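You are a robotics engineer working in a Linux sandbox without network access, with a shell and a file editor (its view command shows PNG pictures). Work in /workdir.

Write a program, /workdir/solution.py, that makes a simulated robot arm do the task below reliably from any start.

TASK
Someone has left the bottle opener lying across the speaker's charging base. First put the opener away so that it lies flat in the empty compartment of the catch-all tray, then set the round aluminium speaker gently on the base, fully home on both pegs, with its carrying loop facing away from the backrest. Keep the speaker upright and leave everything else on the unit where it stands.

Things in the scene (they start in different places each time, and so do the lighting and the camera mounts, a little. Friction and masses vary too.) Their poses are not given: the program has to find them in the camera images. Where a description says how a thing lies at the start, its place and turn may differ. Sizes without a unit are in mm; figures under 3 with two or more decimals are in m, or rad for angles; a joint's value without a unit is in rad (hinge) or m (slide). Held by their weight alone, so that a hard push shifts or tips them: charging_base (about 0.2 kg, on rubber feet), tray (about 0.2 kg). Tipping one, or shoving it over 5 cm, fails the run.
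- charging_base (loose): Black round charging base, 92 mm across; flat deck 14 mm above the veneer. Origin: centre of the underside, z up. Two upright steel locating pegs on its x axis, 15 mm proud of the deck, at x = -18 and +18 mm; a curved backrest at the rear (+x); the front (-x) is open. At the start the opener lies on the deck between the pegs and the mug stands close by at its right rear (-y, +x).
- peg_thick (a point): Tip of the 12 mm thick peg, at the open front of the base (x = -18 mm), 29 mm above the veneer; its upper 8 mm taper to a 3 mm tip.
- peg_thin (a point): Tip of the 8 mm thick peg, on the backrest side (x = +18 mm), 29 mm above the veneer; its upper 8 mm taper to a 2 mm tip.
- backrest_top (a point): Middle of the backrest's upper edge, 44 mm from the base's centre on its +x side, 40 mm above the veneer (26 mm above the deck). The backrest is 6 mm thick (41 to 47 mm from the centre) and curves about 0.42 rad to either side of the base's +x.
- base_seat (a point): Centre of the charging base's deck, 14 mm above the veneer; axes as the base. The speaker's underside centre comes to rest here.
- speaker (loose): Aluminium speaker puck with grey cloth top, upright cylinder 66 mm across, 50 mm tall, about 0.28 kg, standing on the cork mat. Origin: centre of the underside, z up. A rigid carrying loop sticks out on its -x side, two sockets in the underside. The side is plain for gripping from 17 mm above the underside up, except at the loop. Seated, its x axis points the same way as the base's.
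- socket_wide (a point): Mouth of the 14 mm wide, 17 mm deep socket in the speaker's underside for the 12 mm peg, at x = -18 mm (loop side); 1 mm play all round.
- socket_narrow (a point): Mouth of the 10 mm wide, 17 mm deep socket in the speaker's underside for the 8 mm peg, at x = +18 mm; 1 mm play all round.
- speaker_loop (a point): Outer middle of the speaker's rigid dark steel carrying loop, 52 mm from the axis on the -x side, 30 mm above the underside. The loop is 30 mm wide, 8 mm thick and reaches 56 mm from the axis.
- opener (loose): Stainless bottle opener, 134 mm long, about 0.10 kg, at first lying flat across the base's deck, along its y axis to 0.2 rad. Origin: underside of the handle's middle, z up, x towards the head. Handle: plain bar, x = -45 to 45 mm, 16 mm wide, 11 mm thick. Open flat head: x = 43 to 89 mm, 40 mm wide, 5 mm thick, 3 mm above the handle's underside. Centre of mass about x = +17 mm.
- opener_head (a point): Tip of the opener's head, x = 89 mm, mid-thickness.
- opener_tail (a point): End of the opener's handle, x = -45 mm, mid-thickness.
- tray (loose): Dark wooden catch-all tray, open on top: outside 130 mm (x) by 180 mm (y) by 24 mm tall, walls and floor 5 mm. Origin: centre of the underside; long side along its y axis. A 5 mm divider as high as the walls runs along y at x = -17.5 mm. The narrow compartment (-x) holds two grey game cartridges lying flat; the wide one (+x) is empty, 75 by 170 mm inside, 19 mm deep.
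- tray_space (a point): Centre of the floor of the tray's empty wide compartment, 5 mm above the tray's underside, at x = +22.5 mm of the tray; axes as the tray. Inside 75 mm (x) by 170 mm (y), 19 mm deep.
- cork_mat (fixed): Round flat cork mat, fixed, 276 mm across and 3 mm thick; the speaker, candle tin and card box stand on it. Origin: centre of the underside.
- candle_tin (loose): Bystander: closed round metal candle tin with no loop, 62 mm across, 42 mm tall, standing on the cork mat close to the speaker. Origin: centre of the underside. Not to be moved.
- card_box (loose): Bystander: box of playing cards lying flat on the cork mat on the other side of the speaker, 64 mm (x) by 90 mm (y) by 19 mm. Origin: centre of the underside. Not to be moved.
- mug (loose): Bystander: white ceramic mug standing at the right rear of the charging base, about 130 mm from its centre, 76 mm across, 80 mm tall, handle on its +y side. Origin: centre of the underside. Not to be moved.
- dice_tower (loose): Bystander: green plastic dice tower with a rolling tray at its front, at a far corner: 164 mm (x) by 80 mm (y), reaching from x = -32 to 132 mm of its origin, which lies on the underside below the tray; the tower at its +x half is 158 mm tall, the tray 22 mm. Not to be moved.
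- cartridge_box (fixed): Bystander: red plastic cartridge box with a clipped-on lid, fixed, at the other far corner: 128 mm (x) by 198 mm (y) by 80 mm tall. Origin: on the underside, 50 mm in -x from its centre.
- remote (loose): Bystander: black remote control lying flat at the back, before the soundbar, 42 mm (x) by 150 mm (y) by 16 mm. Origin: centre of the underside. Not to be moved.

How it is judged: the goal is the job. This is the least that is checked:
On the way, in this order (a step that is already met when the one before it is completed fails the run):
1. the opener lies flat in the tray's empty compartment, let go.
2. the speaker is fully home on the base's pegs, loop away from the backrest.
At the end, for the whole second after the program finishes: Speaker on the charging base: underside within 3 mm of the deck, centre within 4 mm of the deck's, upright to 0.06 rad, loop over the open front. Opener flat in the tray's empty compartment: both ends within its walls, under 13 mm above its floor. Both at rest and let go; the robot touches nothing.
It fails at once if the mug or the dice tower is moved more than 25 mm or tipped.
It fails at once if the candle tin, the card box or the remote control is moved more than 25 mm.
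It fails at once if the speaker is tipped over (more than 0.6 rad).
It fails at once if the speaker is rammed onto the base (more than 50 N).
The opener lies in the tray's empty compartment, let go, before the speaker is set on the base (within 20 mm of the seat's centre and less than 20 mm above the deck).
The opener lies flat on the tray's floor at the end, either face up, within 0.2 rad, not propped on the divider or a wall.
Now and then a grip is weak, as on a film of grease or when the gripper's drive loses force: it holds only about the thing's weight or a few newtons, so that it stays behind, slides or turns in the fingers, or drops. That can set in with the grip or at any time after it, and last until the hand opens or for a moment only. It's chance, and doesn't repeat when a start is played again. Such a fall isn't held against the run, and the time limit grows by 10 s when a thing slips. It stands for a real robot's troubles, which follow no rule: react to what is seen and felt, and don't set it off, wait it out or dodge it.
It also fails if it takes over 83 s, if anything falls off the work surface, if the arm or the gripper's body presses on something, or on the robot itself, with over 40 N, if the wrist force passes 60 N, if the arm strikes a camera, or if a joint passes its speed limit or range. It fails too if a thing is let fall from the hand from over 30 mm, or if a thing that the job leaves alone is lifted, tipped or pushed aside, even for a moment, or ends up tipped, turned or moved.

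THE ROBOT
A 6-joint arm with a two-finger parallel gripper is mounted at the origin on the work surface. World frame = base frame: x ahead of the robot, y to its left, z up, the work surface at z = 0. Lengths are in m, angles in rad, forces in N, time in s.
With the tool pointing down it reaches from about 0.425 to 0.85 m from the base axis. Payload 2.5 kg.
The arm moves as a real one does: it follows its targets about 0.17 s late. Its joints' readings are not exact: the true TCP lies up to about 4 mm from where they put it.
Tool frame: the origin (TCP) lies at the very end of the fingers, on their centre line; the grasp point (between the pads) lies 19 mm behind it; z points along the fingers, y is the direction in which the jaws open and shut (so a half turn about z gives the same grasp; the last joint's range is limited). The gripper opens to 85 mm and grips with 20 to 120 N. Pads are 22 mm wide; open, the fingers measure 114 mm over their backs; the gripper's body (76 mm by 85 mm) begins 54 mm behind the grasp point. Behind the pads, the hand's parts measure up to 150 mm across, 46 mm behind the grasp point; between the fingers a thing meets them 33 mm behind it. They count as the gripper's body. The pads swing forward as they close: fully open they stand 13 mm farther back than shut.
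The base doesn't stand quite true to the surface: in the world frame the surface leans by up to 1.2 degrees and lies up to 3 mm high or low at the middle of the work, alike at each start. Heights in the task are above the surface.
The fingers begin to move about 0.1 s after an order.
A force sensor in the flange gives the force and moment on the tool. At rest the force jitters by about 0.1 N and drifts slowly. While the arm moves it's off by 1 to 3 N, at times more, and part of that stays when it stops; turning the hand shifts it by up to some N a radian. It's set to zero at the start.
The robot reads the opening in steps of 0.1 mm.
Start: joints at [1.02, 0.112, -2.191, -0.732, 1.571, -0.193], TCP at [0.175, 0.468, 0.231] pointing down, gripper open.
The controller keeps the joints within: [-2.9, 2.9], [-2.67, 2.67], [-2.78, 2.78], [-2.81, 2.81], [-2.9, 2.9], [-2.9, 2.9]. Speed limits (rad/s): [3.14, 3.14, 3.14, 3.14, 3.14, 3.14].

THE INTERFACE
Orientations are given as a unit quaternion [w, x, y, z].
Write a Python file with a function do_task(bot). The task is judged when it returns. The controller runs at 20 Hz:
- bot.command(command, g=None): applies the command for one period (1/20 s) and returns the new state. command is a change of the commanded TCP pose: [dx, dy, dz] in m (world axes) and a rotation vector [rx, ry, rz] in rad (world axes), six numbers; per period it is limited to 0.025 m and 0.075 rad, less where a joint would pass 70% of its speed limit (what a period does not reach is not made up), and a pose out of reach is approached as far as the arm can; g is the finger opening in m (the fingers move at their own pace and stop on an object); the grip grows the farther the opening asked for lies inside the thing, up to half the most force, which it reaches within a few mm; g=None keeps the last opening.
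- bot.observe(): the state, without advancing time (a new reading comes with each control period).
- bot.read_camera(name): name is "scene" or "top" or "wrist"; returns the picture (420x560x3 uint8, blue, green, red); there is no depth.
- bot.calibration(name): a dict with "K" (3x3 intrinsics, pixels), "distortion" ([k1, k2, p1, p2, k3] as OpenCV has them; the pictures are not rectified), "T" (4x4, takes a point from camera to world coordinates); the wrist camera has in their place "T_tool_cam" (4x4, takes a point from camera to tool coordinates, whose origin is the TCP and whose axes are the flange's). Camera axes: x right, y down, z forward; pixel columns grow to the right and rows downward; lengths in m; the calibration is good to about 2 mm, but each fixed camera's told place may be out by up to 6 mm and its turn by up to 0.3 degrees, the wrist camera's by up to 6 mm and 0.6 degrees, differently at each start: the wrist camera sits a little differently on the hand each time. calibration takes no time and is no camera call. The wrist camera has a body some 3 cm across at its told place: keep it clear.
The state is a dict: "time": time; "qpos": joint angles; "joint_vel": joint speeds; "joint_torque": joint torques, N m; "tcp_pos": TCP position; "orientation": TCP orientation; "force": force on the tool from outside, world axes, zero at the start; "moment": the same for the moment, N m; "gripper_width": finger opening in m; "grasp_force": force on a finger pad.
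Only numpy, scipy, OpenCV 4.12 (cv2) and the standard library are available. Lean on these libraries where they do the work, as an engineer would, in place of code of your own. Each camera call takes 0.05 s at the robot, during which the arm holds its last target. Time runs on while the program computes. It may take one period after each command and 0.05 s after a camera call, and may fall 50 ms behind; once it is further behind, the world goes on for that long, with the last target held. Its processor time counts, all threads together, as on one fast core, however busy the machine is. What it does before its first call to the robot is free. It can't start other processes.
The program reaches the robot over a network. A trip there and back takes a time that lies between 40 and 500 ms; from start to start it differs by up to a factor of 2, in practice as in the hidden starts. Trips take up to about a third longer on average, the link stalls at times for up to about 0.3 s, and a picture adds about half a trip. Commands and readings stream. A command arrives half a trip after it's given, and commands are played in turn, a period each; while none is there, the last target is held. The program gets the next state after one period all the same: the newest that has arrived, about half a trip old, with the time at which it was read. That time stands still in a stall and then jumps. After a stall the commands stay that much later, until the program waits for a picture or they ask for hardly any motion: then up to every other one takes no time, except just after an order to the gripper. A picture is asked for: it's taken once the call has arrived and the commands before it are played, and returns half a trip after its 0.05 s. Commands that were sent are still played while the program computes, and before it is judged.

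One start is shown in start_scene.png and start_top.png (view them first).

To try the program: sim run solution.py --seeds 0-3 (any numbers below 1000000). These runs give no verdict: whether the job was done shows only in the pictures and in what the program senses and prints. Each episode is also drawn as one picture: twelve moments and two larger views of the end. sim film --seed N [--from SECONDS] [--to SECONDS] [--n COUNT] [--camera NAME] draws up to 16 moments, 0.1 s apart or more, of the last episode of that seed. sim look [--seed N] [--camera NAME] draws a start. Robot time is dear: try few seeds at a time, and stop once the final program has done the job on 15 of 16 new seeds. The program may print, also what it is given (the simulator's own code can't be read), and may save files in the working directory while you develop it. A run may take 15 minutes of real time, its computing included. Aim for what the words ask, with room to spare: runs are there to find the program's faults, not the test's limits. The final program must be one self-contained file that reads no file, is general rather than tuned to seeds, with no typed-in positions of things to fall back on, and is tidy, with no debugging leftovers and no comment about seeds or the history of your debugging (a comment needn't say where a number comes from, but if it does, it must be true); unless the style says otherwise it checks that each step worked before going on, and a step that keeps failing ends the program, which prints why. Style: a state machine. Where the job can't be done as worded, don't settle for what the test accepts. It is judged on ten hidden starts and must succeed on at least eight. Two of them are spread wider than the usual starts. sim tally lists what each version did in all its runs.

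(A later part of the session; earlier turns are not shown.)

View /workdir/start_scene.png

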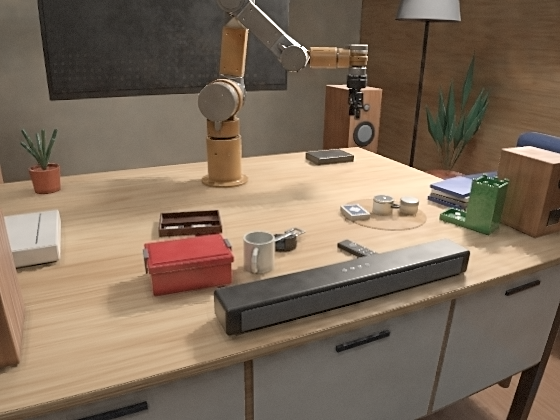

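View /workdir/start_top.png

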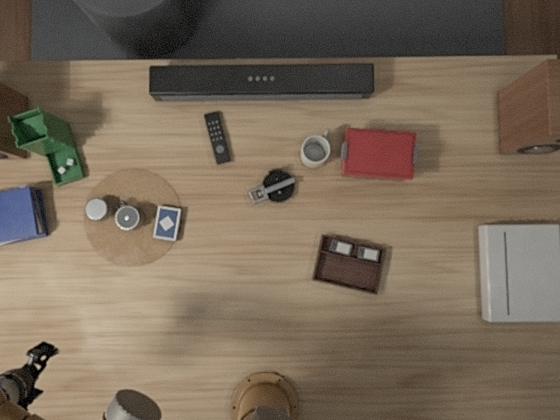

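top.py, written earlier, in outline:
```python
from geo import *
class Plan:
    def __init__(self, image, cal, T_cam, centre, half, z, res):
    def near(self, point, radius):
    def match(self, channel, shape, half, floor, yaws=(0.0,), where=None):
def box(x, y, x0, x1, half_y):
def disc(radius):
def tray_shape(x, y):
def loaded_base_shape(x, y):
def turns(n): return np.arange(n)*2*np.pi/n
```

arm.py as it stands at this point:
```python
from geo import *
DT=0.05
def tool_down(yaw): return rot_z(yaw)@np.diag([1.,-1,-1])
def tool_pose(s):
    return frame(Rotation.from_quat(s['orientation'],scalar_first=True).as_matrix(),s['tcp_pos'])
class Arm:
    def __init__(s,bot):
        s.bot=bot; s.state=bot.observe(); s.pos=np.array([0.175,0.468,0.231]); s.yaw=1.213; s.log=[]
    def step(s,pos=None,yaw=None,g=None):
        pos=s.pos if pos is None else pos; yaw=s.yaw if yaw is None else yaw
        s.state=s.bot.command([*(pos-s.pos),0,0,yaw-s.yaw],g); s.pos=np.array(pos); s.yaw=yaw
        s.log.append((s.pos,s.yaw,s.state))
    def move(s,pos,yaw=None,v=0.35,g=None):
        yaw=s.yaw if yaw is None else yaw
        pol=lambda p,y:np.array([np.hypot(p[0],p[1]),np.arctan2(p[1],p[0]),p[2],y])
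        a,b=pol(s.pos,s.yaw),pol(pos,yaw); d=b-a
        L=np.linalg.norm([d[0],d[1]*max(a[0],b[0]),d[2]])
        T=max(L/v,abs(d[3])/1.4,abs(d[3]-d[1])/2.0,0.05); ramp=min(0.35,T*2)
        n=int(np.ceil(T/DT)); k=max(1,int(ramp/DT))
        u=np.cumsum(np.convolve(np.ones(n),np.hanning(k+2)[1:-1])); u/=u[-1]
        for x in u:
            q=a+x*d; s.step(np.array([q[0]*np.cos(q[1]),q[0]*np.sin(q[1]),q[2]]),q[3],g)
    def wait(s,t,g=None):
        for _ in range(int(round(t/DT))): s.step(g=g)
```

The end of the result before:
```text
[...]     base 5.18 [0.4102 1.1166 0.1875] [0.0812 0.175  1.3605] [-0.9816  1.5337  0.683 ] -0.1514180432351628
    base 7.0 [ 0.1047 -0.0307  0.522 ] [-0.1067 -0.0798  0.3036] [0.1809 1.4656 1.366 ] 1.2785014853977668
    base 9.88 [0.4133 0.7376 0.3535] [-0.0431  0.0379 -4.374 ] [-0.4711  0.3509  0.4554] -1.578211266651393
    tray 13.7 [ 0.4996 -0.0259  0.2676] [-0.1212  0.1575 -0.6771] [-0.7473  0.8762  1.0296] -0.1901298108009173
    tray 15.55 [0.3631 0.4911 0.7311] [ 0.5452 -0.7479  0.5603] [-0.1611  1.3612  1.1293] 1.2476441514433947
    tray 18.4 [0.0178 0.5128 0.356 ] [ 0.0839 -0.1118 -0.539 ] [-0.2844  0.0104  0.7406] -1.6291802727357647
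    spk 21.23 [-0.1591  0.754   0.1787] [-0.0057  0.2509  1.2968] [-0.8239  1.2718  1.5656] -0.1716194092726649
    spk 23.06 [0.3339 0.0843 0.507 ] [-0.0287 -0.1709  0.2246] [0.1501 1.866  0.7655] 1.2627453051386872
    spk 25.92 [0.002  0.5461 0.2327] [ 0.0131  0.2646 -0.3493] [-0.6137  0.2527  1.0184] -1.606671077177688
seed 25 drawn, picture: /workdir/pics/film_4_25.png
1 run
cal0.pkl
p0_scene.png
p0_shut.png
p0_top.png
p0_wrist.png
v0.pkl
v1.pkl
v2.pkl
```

```bash
cd /workdir; python3 -c "
import cv2,numpy as np,pickle
for n in range(3):
    V=pickle.load(open(f'd/v{n}.pkl','rb'))[3]
    ims=[v[1] for v in V[1:]]
    cv2.imwrite(f'm{n}.png',np.vstack([np.hstack(ims[i*3:i*3+3]) for i in range(3)]))"
```

View /workdir/m0.png

View /workdir/m1.png

View /workdir/m2.png

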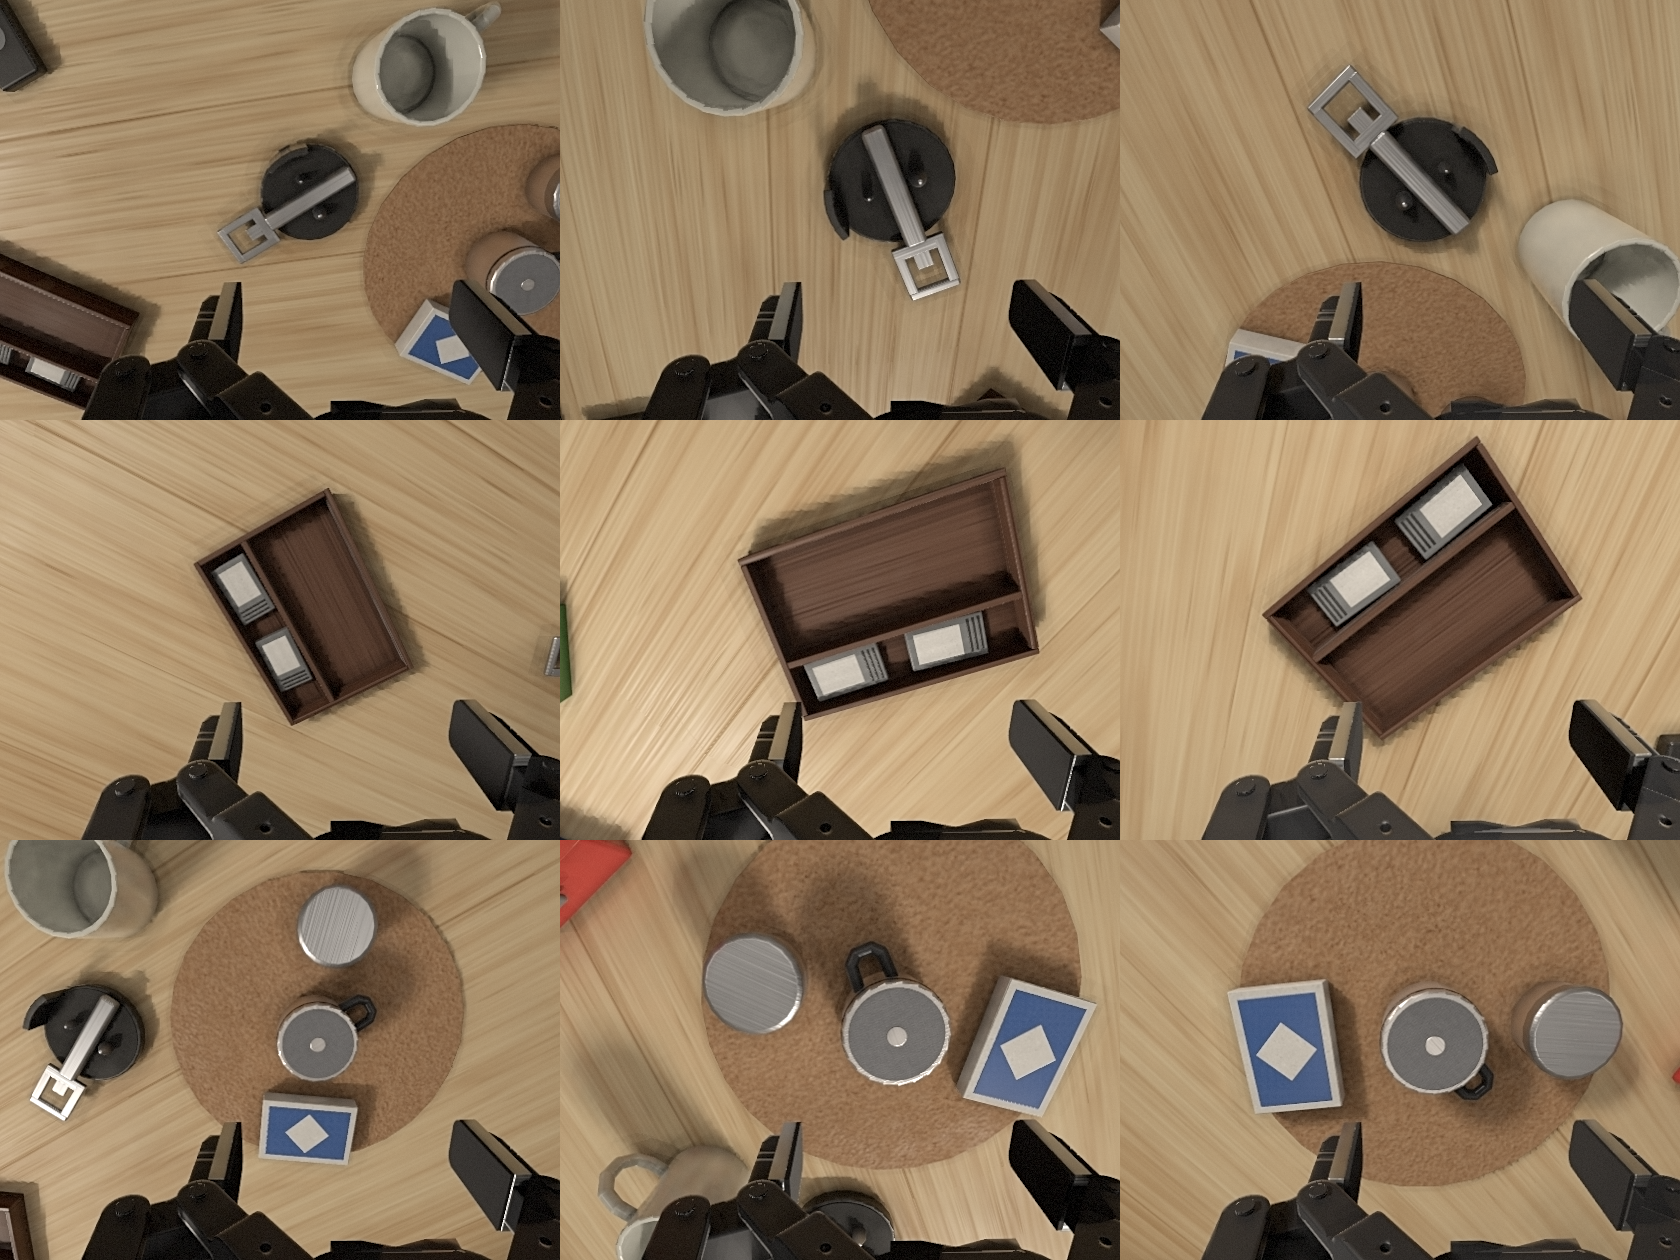

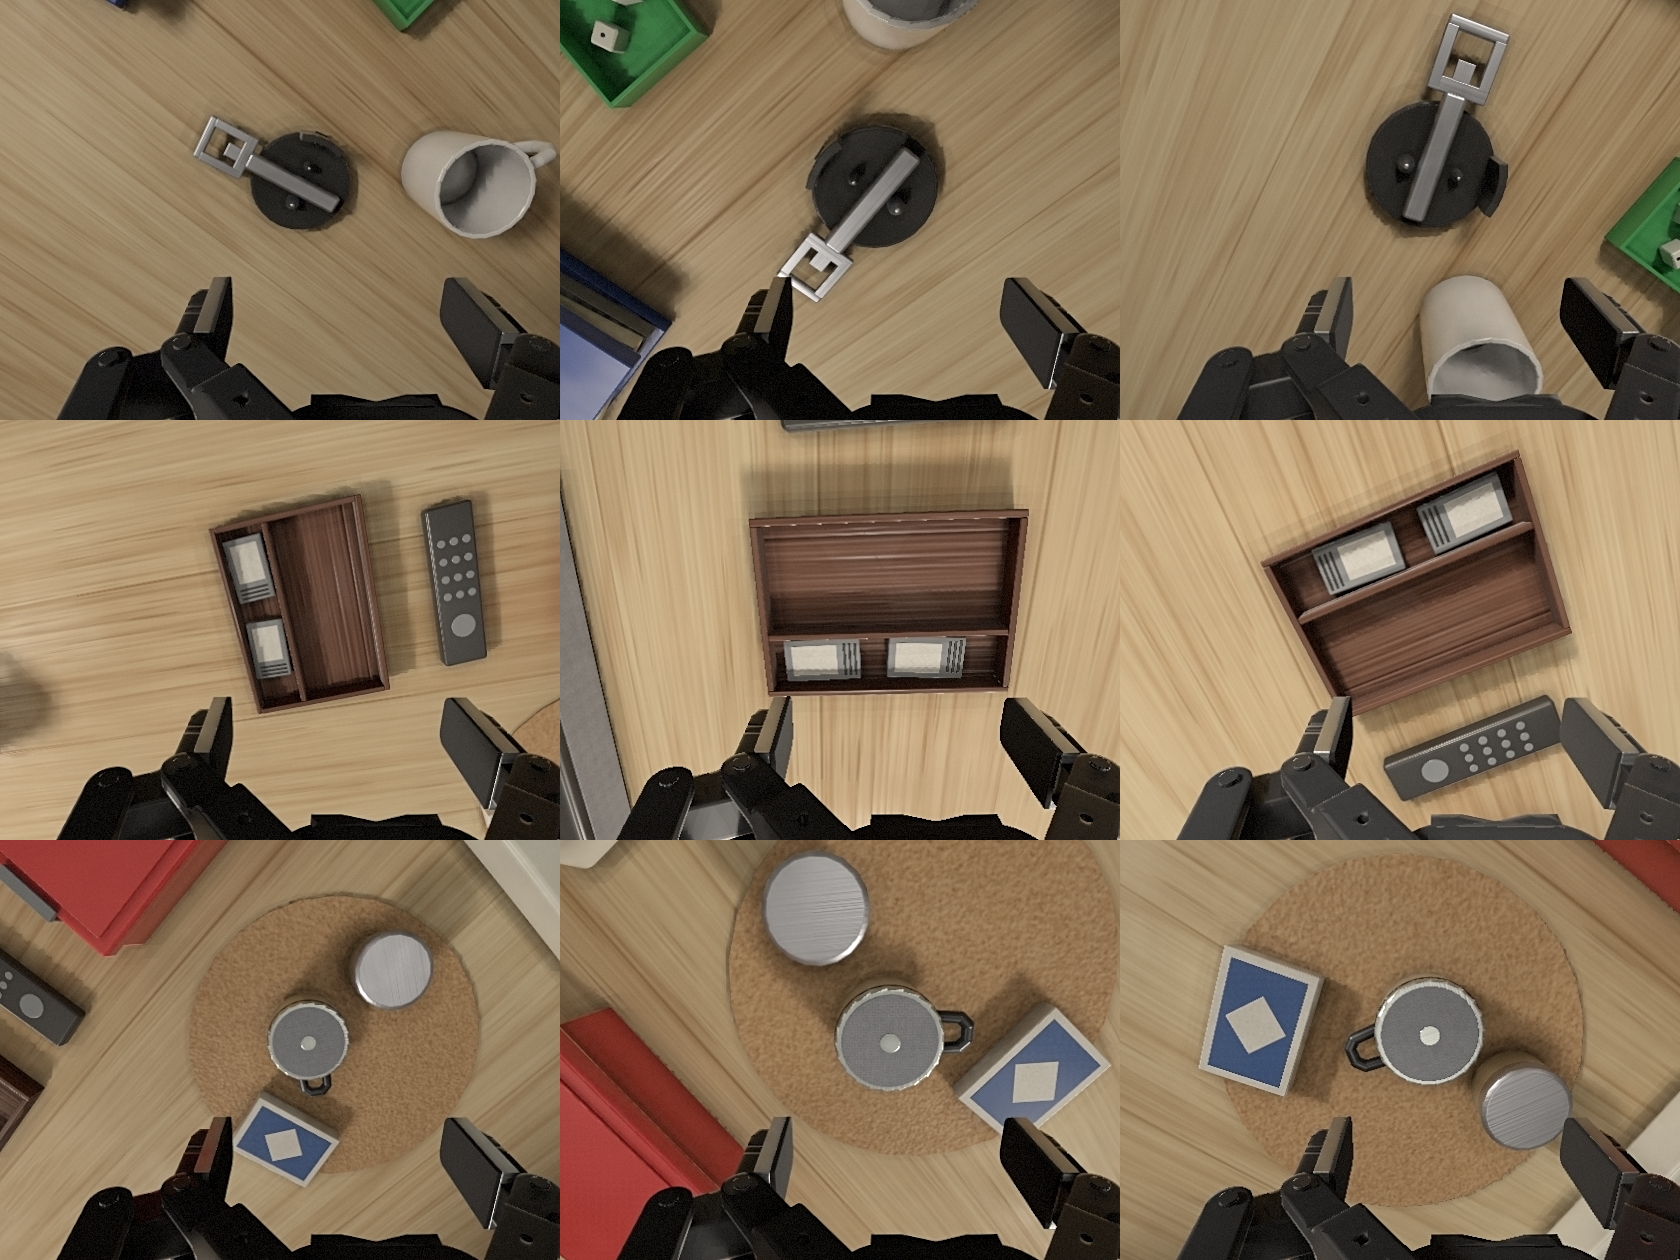

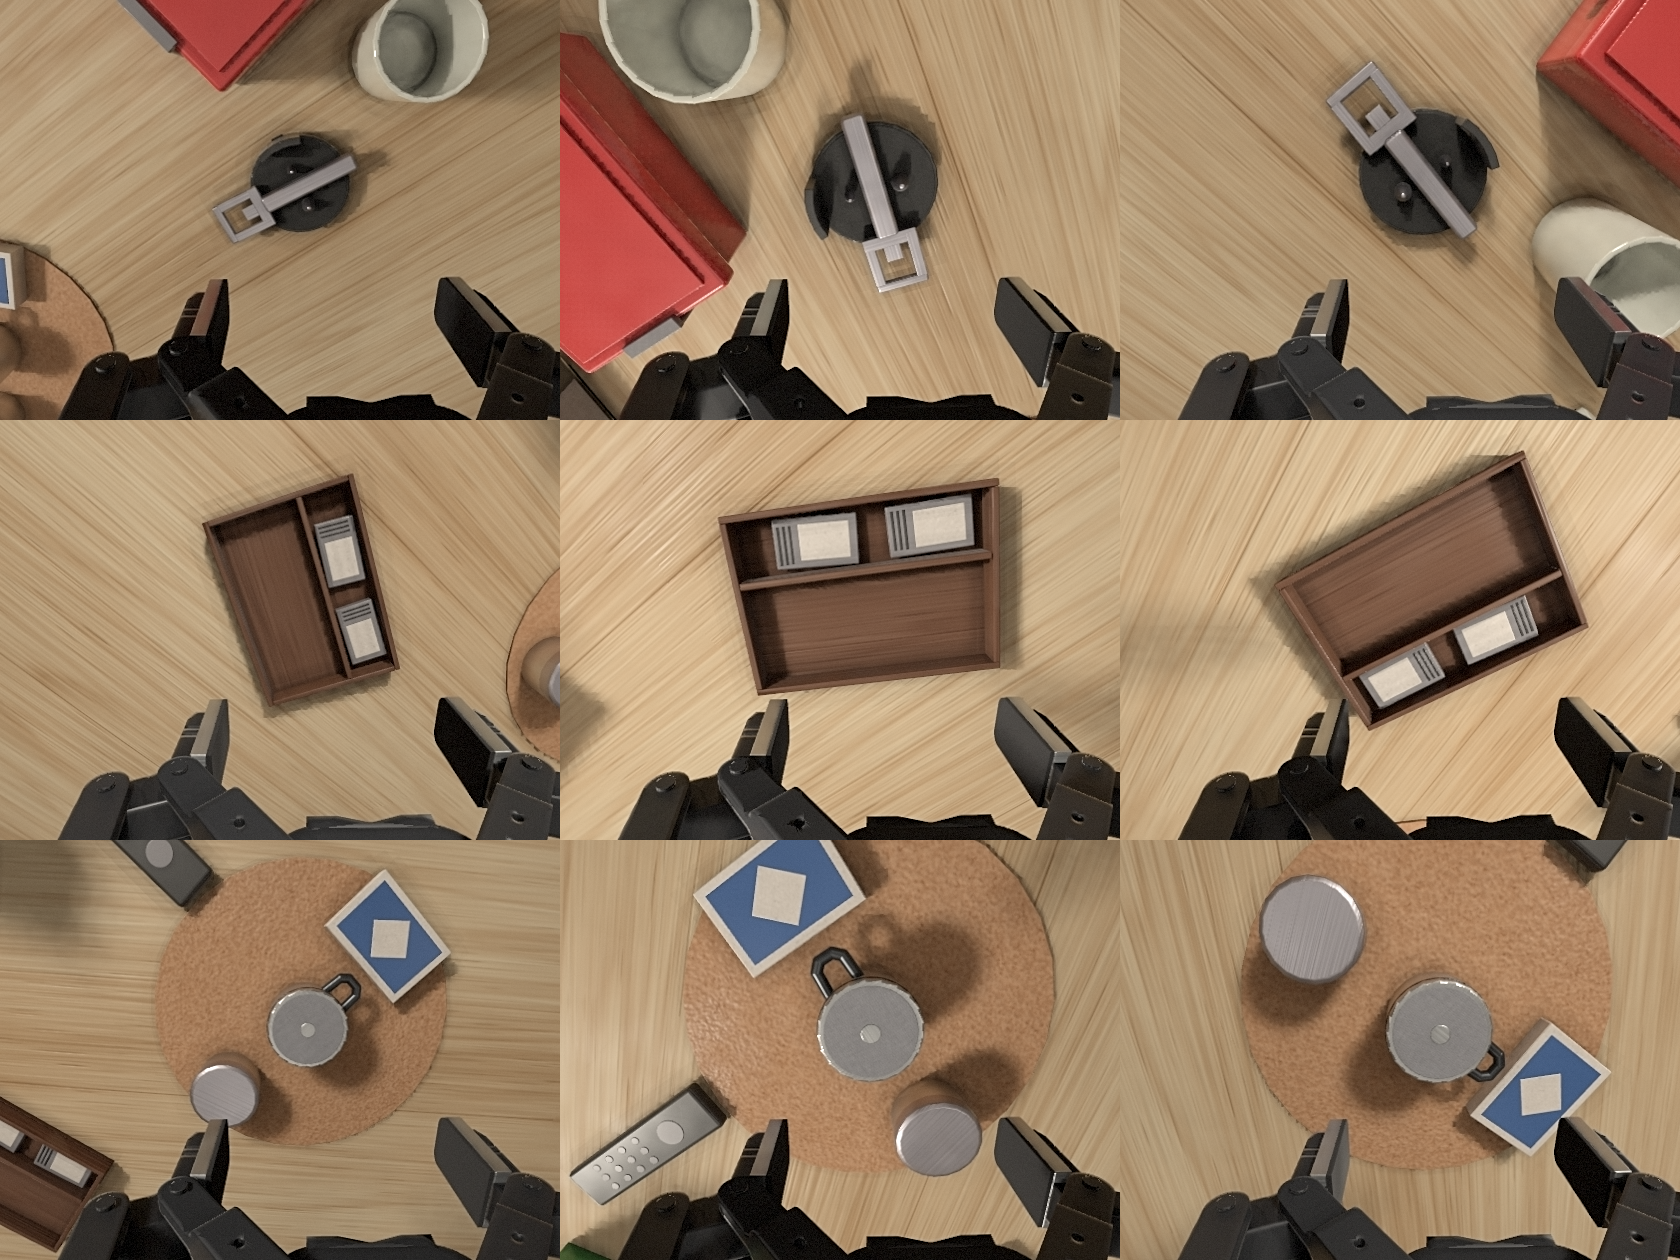

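```bash
cd /workdir; cat > t2.py <<'E'
from top import *
from arm import *
import pickle
rows=[];rows2=[]
for n in range(3):
    cal,top,o,V,_=pickle.load(open(f'd/v{n}.pkl','rb'))
    r=[];r2=[]
    for tag,im,s,*_ in V:
        T=tool_pose(s)@cal['wrist']['T_tool_cam']
        if tag in('base','spk'):
            u=project(cal['wrist'],T,o[tag][1]).astype(int)
            c=im[u[1]-100:u[1]+100,u[0]-100:u[0]+100]
            c=cv2.resize(c,None,fx=3,fy=3,interpolation=cv2.INTER_CUBIC)
            if tag=='base': r.append((255*(c/255.)**0.5).astype(np.uint8))
            else: r2.append(c)
    rows.append(np.hstack(r));rows2.append(np.hstack(r2))
cv2.imwrite('m0.png',np.vstack(rows));cv2.imwrite('m1.png',np.vstack(rows2))
for n in range(3):
    cal=pickle.load(open(f'd/v{n}.pkl','rb'))[0]['wrist'];print(cal)
E
python3 t2.py
```

View /workdir/m0.png

View /workdir/m1.png

```text
{'K': array([[360.76967983,   0.        , 280.9344673 ],
       [  0.        , 360.76967983, 204.72989564],
       [  0.        ,   0.        ,   1.        ]]), 'distortion': array([-0.03524985,  0.        ,  0.        ,  0.        ,  0.        ]), 'T_tool_cam': array([[-4.03057140e-04, -9.51535514e-01, -3.07538621e-01,
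         7.96580229e-02],
       [ 9.99999692e-01, -5.90824034e-04,  5.17440815e-04,
        -2.47308581e-02],
       [-6.74064520e-04, -3.07538318e-01,  9.51535458e-01,
        -1.41865835e-01],
       [ 0.00000000e+00,  0.00000000e+00,  0.00000000e+00,
         1.00000000e+00]])}
{'K': array([[360.76967983,   0.        , 280.9344673 ],
       [  0.        , 360.76967983, 204.72989564],
       [  0.        ,   0.        ,   1.        ]]), 'distortion': array([-0.03524985,  0.        ,  0.        ,  0.        ,  0.        ]), 'T_tool_cam': array([[-4.03057140e-04, -9.51535514e-01, -3.07538621e-01,
         7.96578893e-02],
       [ 9.99999692e-01, -5.90824034e-04,  5.17440815e-04,
        -2.47462774e-02],
       [-6.74064520e-04, -3.07538318e-01,  9.51535458e-01,
        -1.41865548e-01],
       [ 0.00000000e+00,  0.00000000e+00,  0.00000000e+00,
         1.00000000e+00]])}
{'K': array([[360.76967983,   0.        , 280.9344673 ],
       [  0.        , 360.76967983, 204.72989564],
       [  0.        ,   0.        ,   1.        ]]), 'distortion': array([-0.03524985,  0.        ,  0.        ,  0.        ,  0.        ]), 'T_tool_cam': array([[-4.03057140e-04, -9.51535514e-01, -3.07538621e-01,
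         7.96535152e-02],
       [ 9.99999692e-01, -5.90824034e-04,  5.17440815e-04,
        -2.47322195e-02],
       [-6.74064520e-04, -3.07538318e-01,  9.51535458e-01,
        -1.41861300e-01],
       [ 0.00000000e+00,  0.00000000e+00,  0.00000000e+00,
         1.00000000e+00]])}
```

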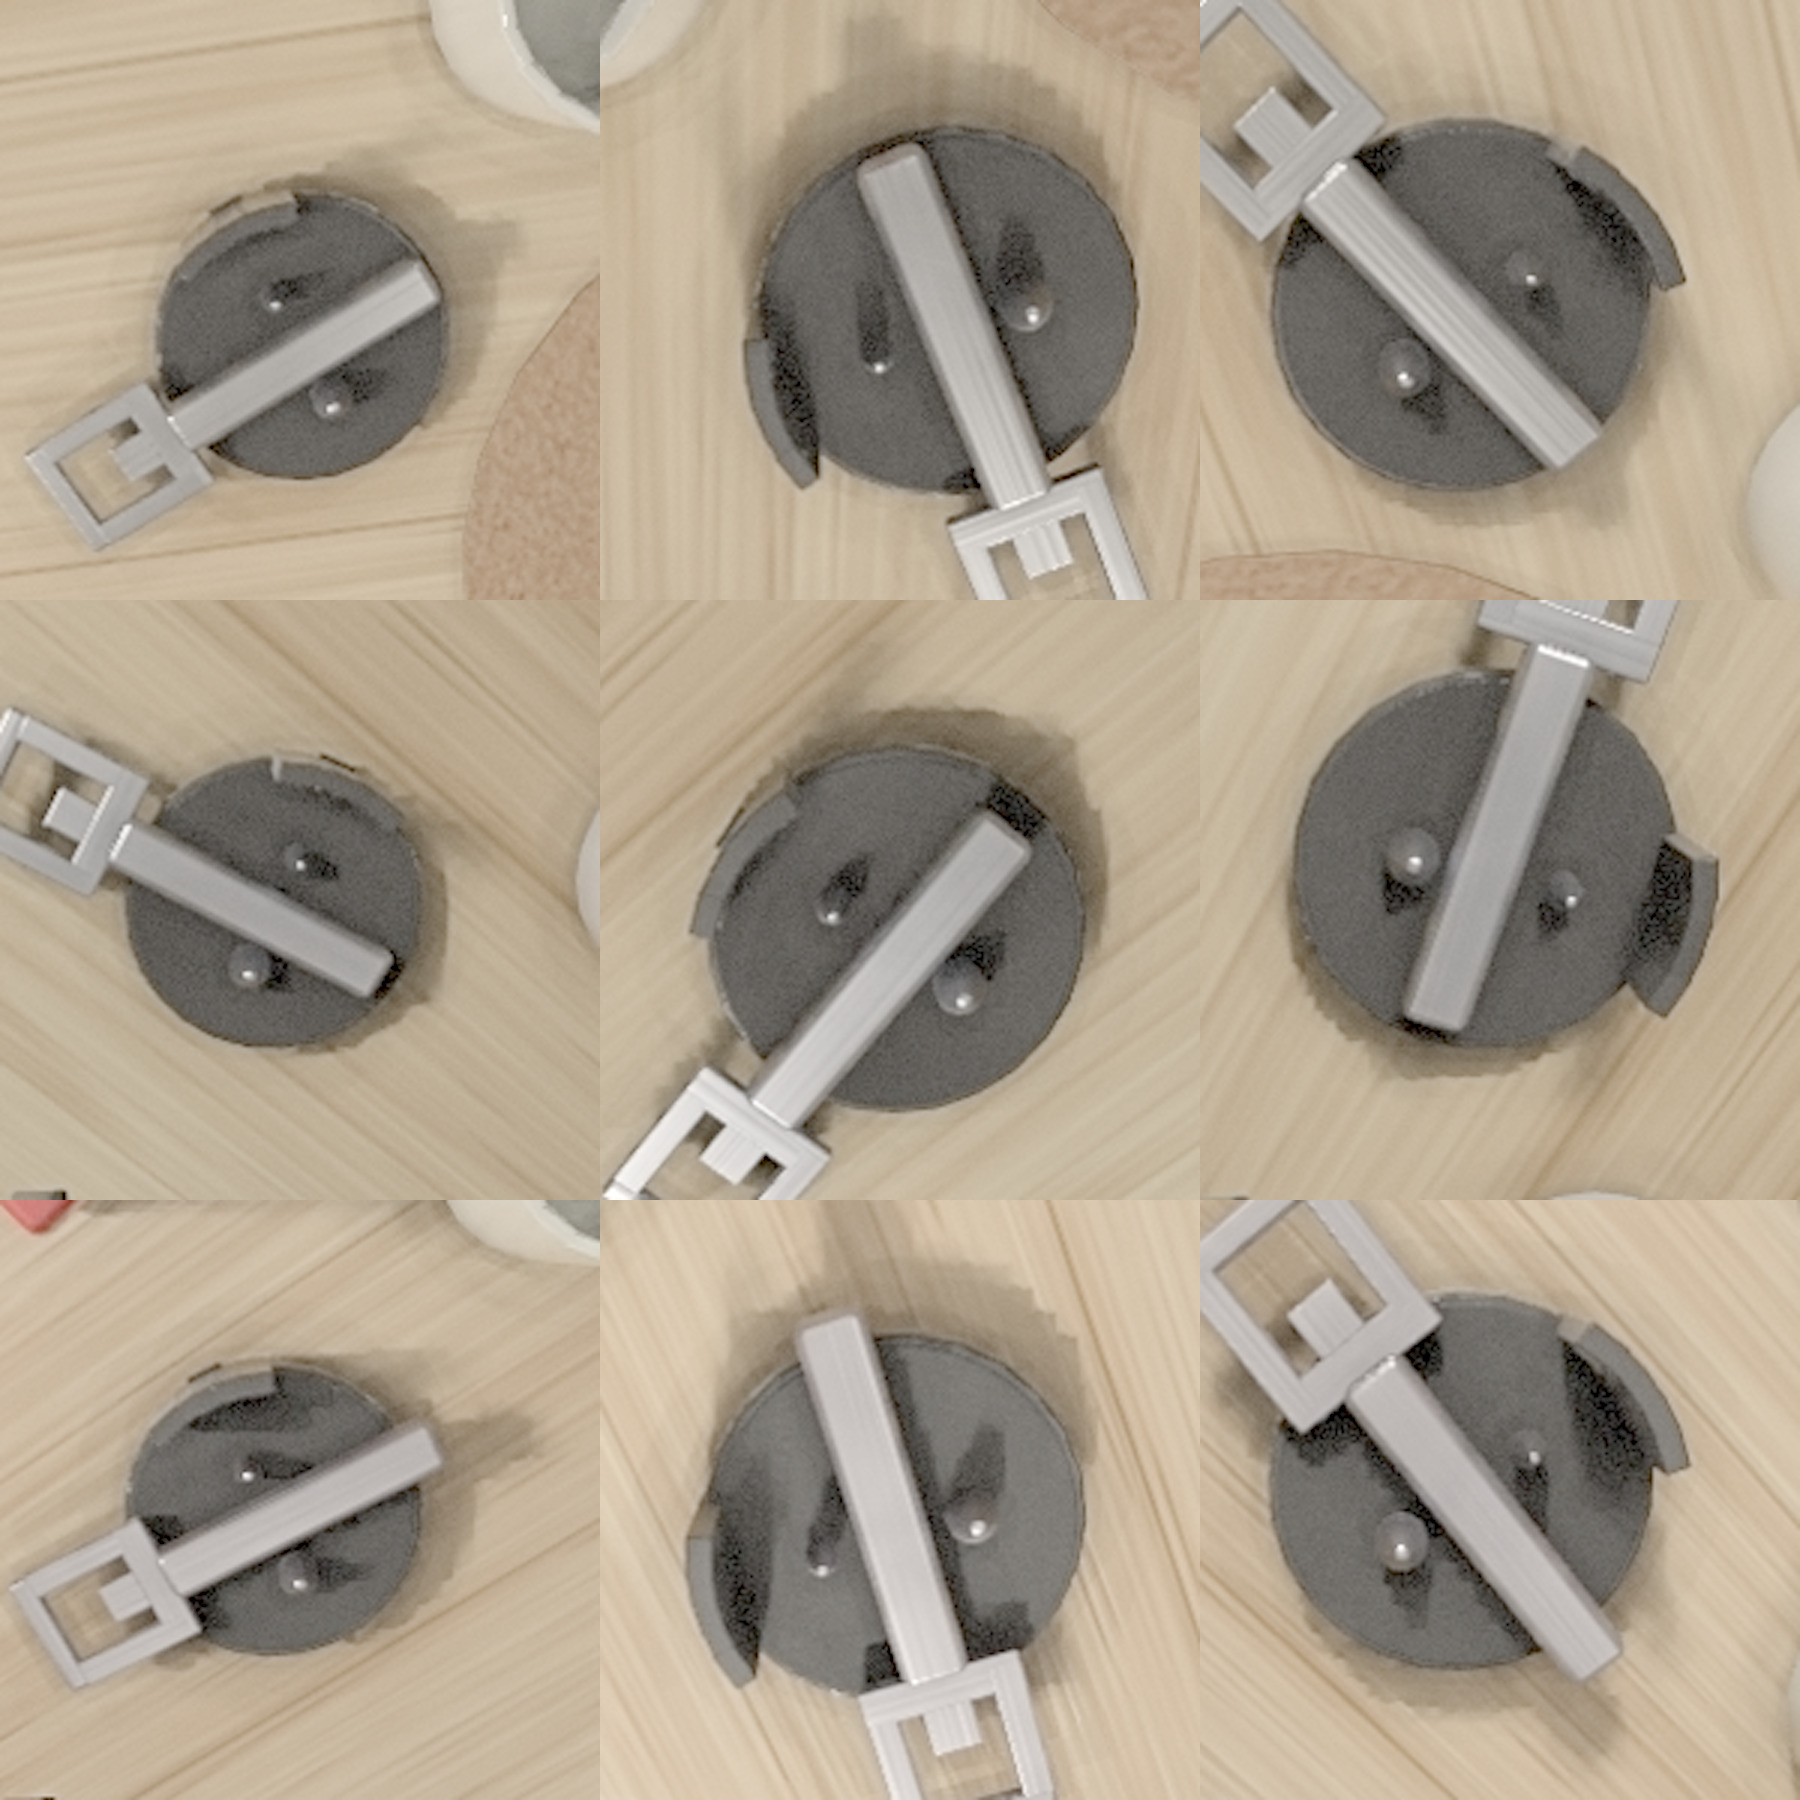

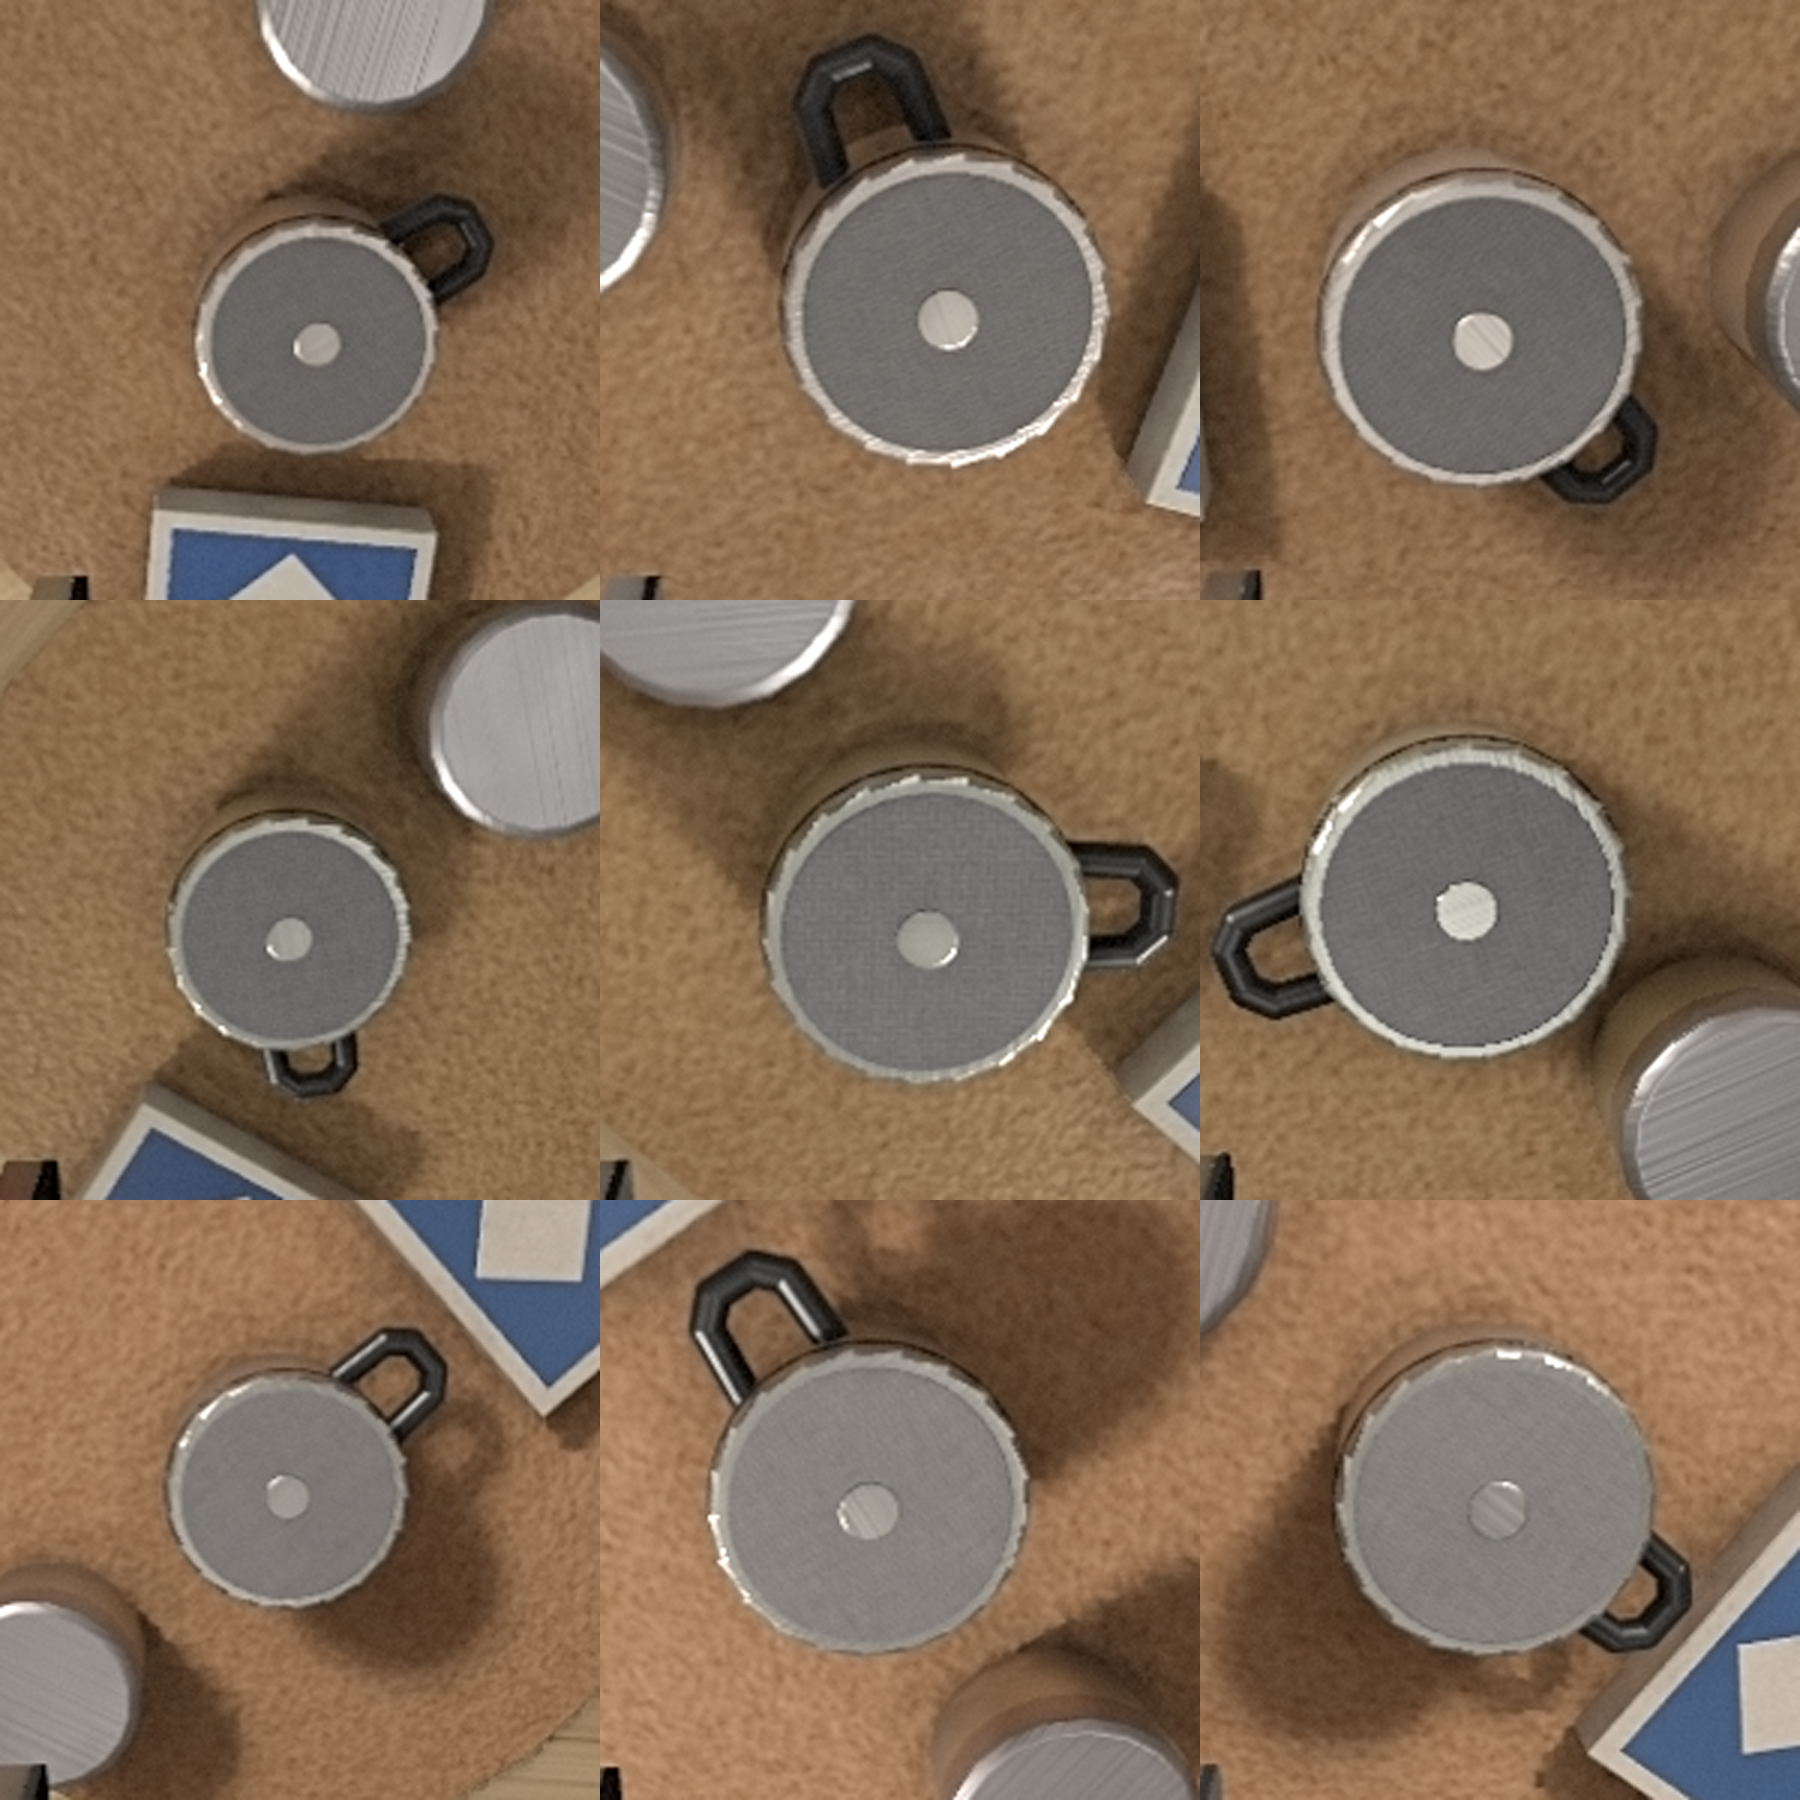

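```bash
cd /workdir; cat > t3.py <<'E'
from top import *
from arm import *
import pickle
rows=[]
for n in range(3):
    cal,top,o,V,_=pickle.load(open(f'd/v{n}.pkl','rb')); c=cal['wrist']
    r=[]
    for k in (0,5):
        im=cv2.resize(V[k][1],None,fx=4,fy=4,interpolation=cv2.INTER_CUBIC); im=(255*(im/255.)**0.7).astype(np.uint8)
        for s in(-1,1):
            P=np.array([[.011,s*.0427,-.05],[.011,s*.0427,-.013],[-.011,s*.0427,-.013],[-.011,s*.0427,-.05]])
            cv2.polylines(im,[((project(c,c['T_tool_cam'],P)+.5)*4-.5).astype(np.int32)],False,(0,0,255))
        r+= [im[260*4:400*4,160*4:260*4],im[260*4:400*4,420*4:550*4]]
    rows.append(np.hstack(r))
cv2.imwrite('m0.png',np.vstack(rows))
E
python3 t3.py
```

View /workdir/m0.png

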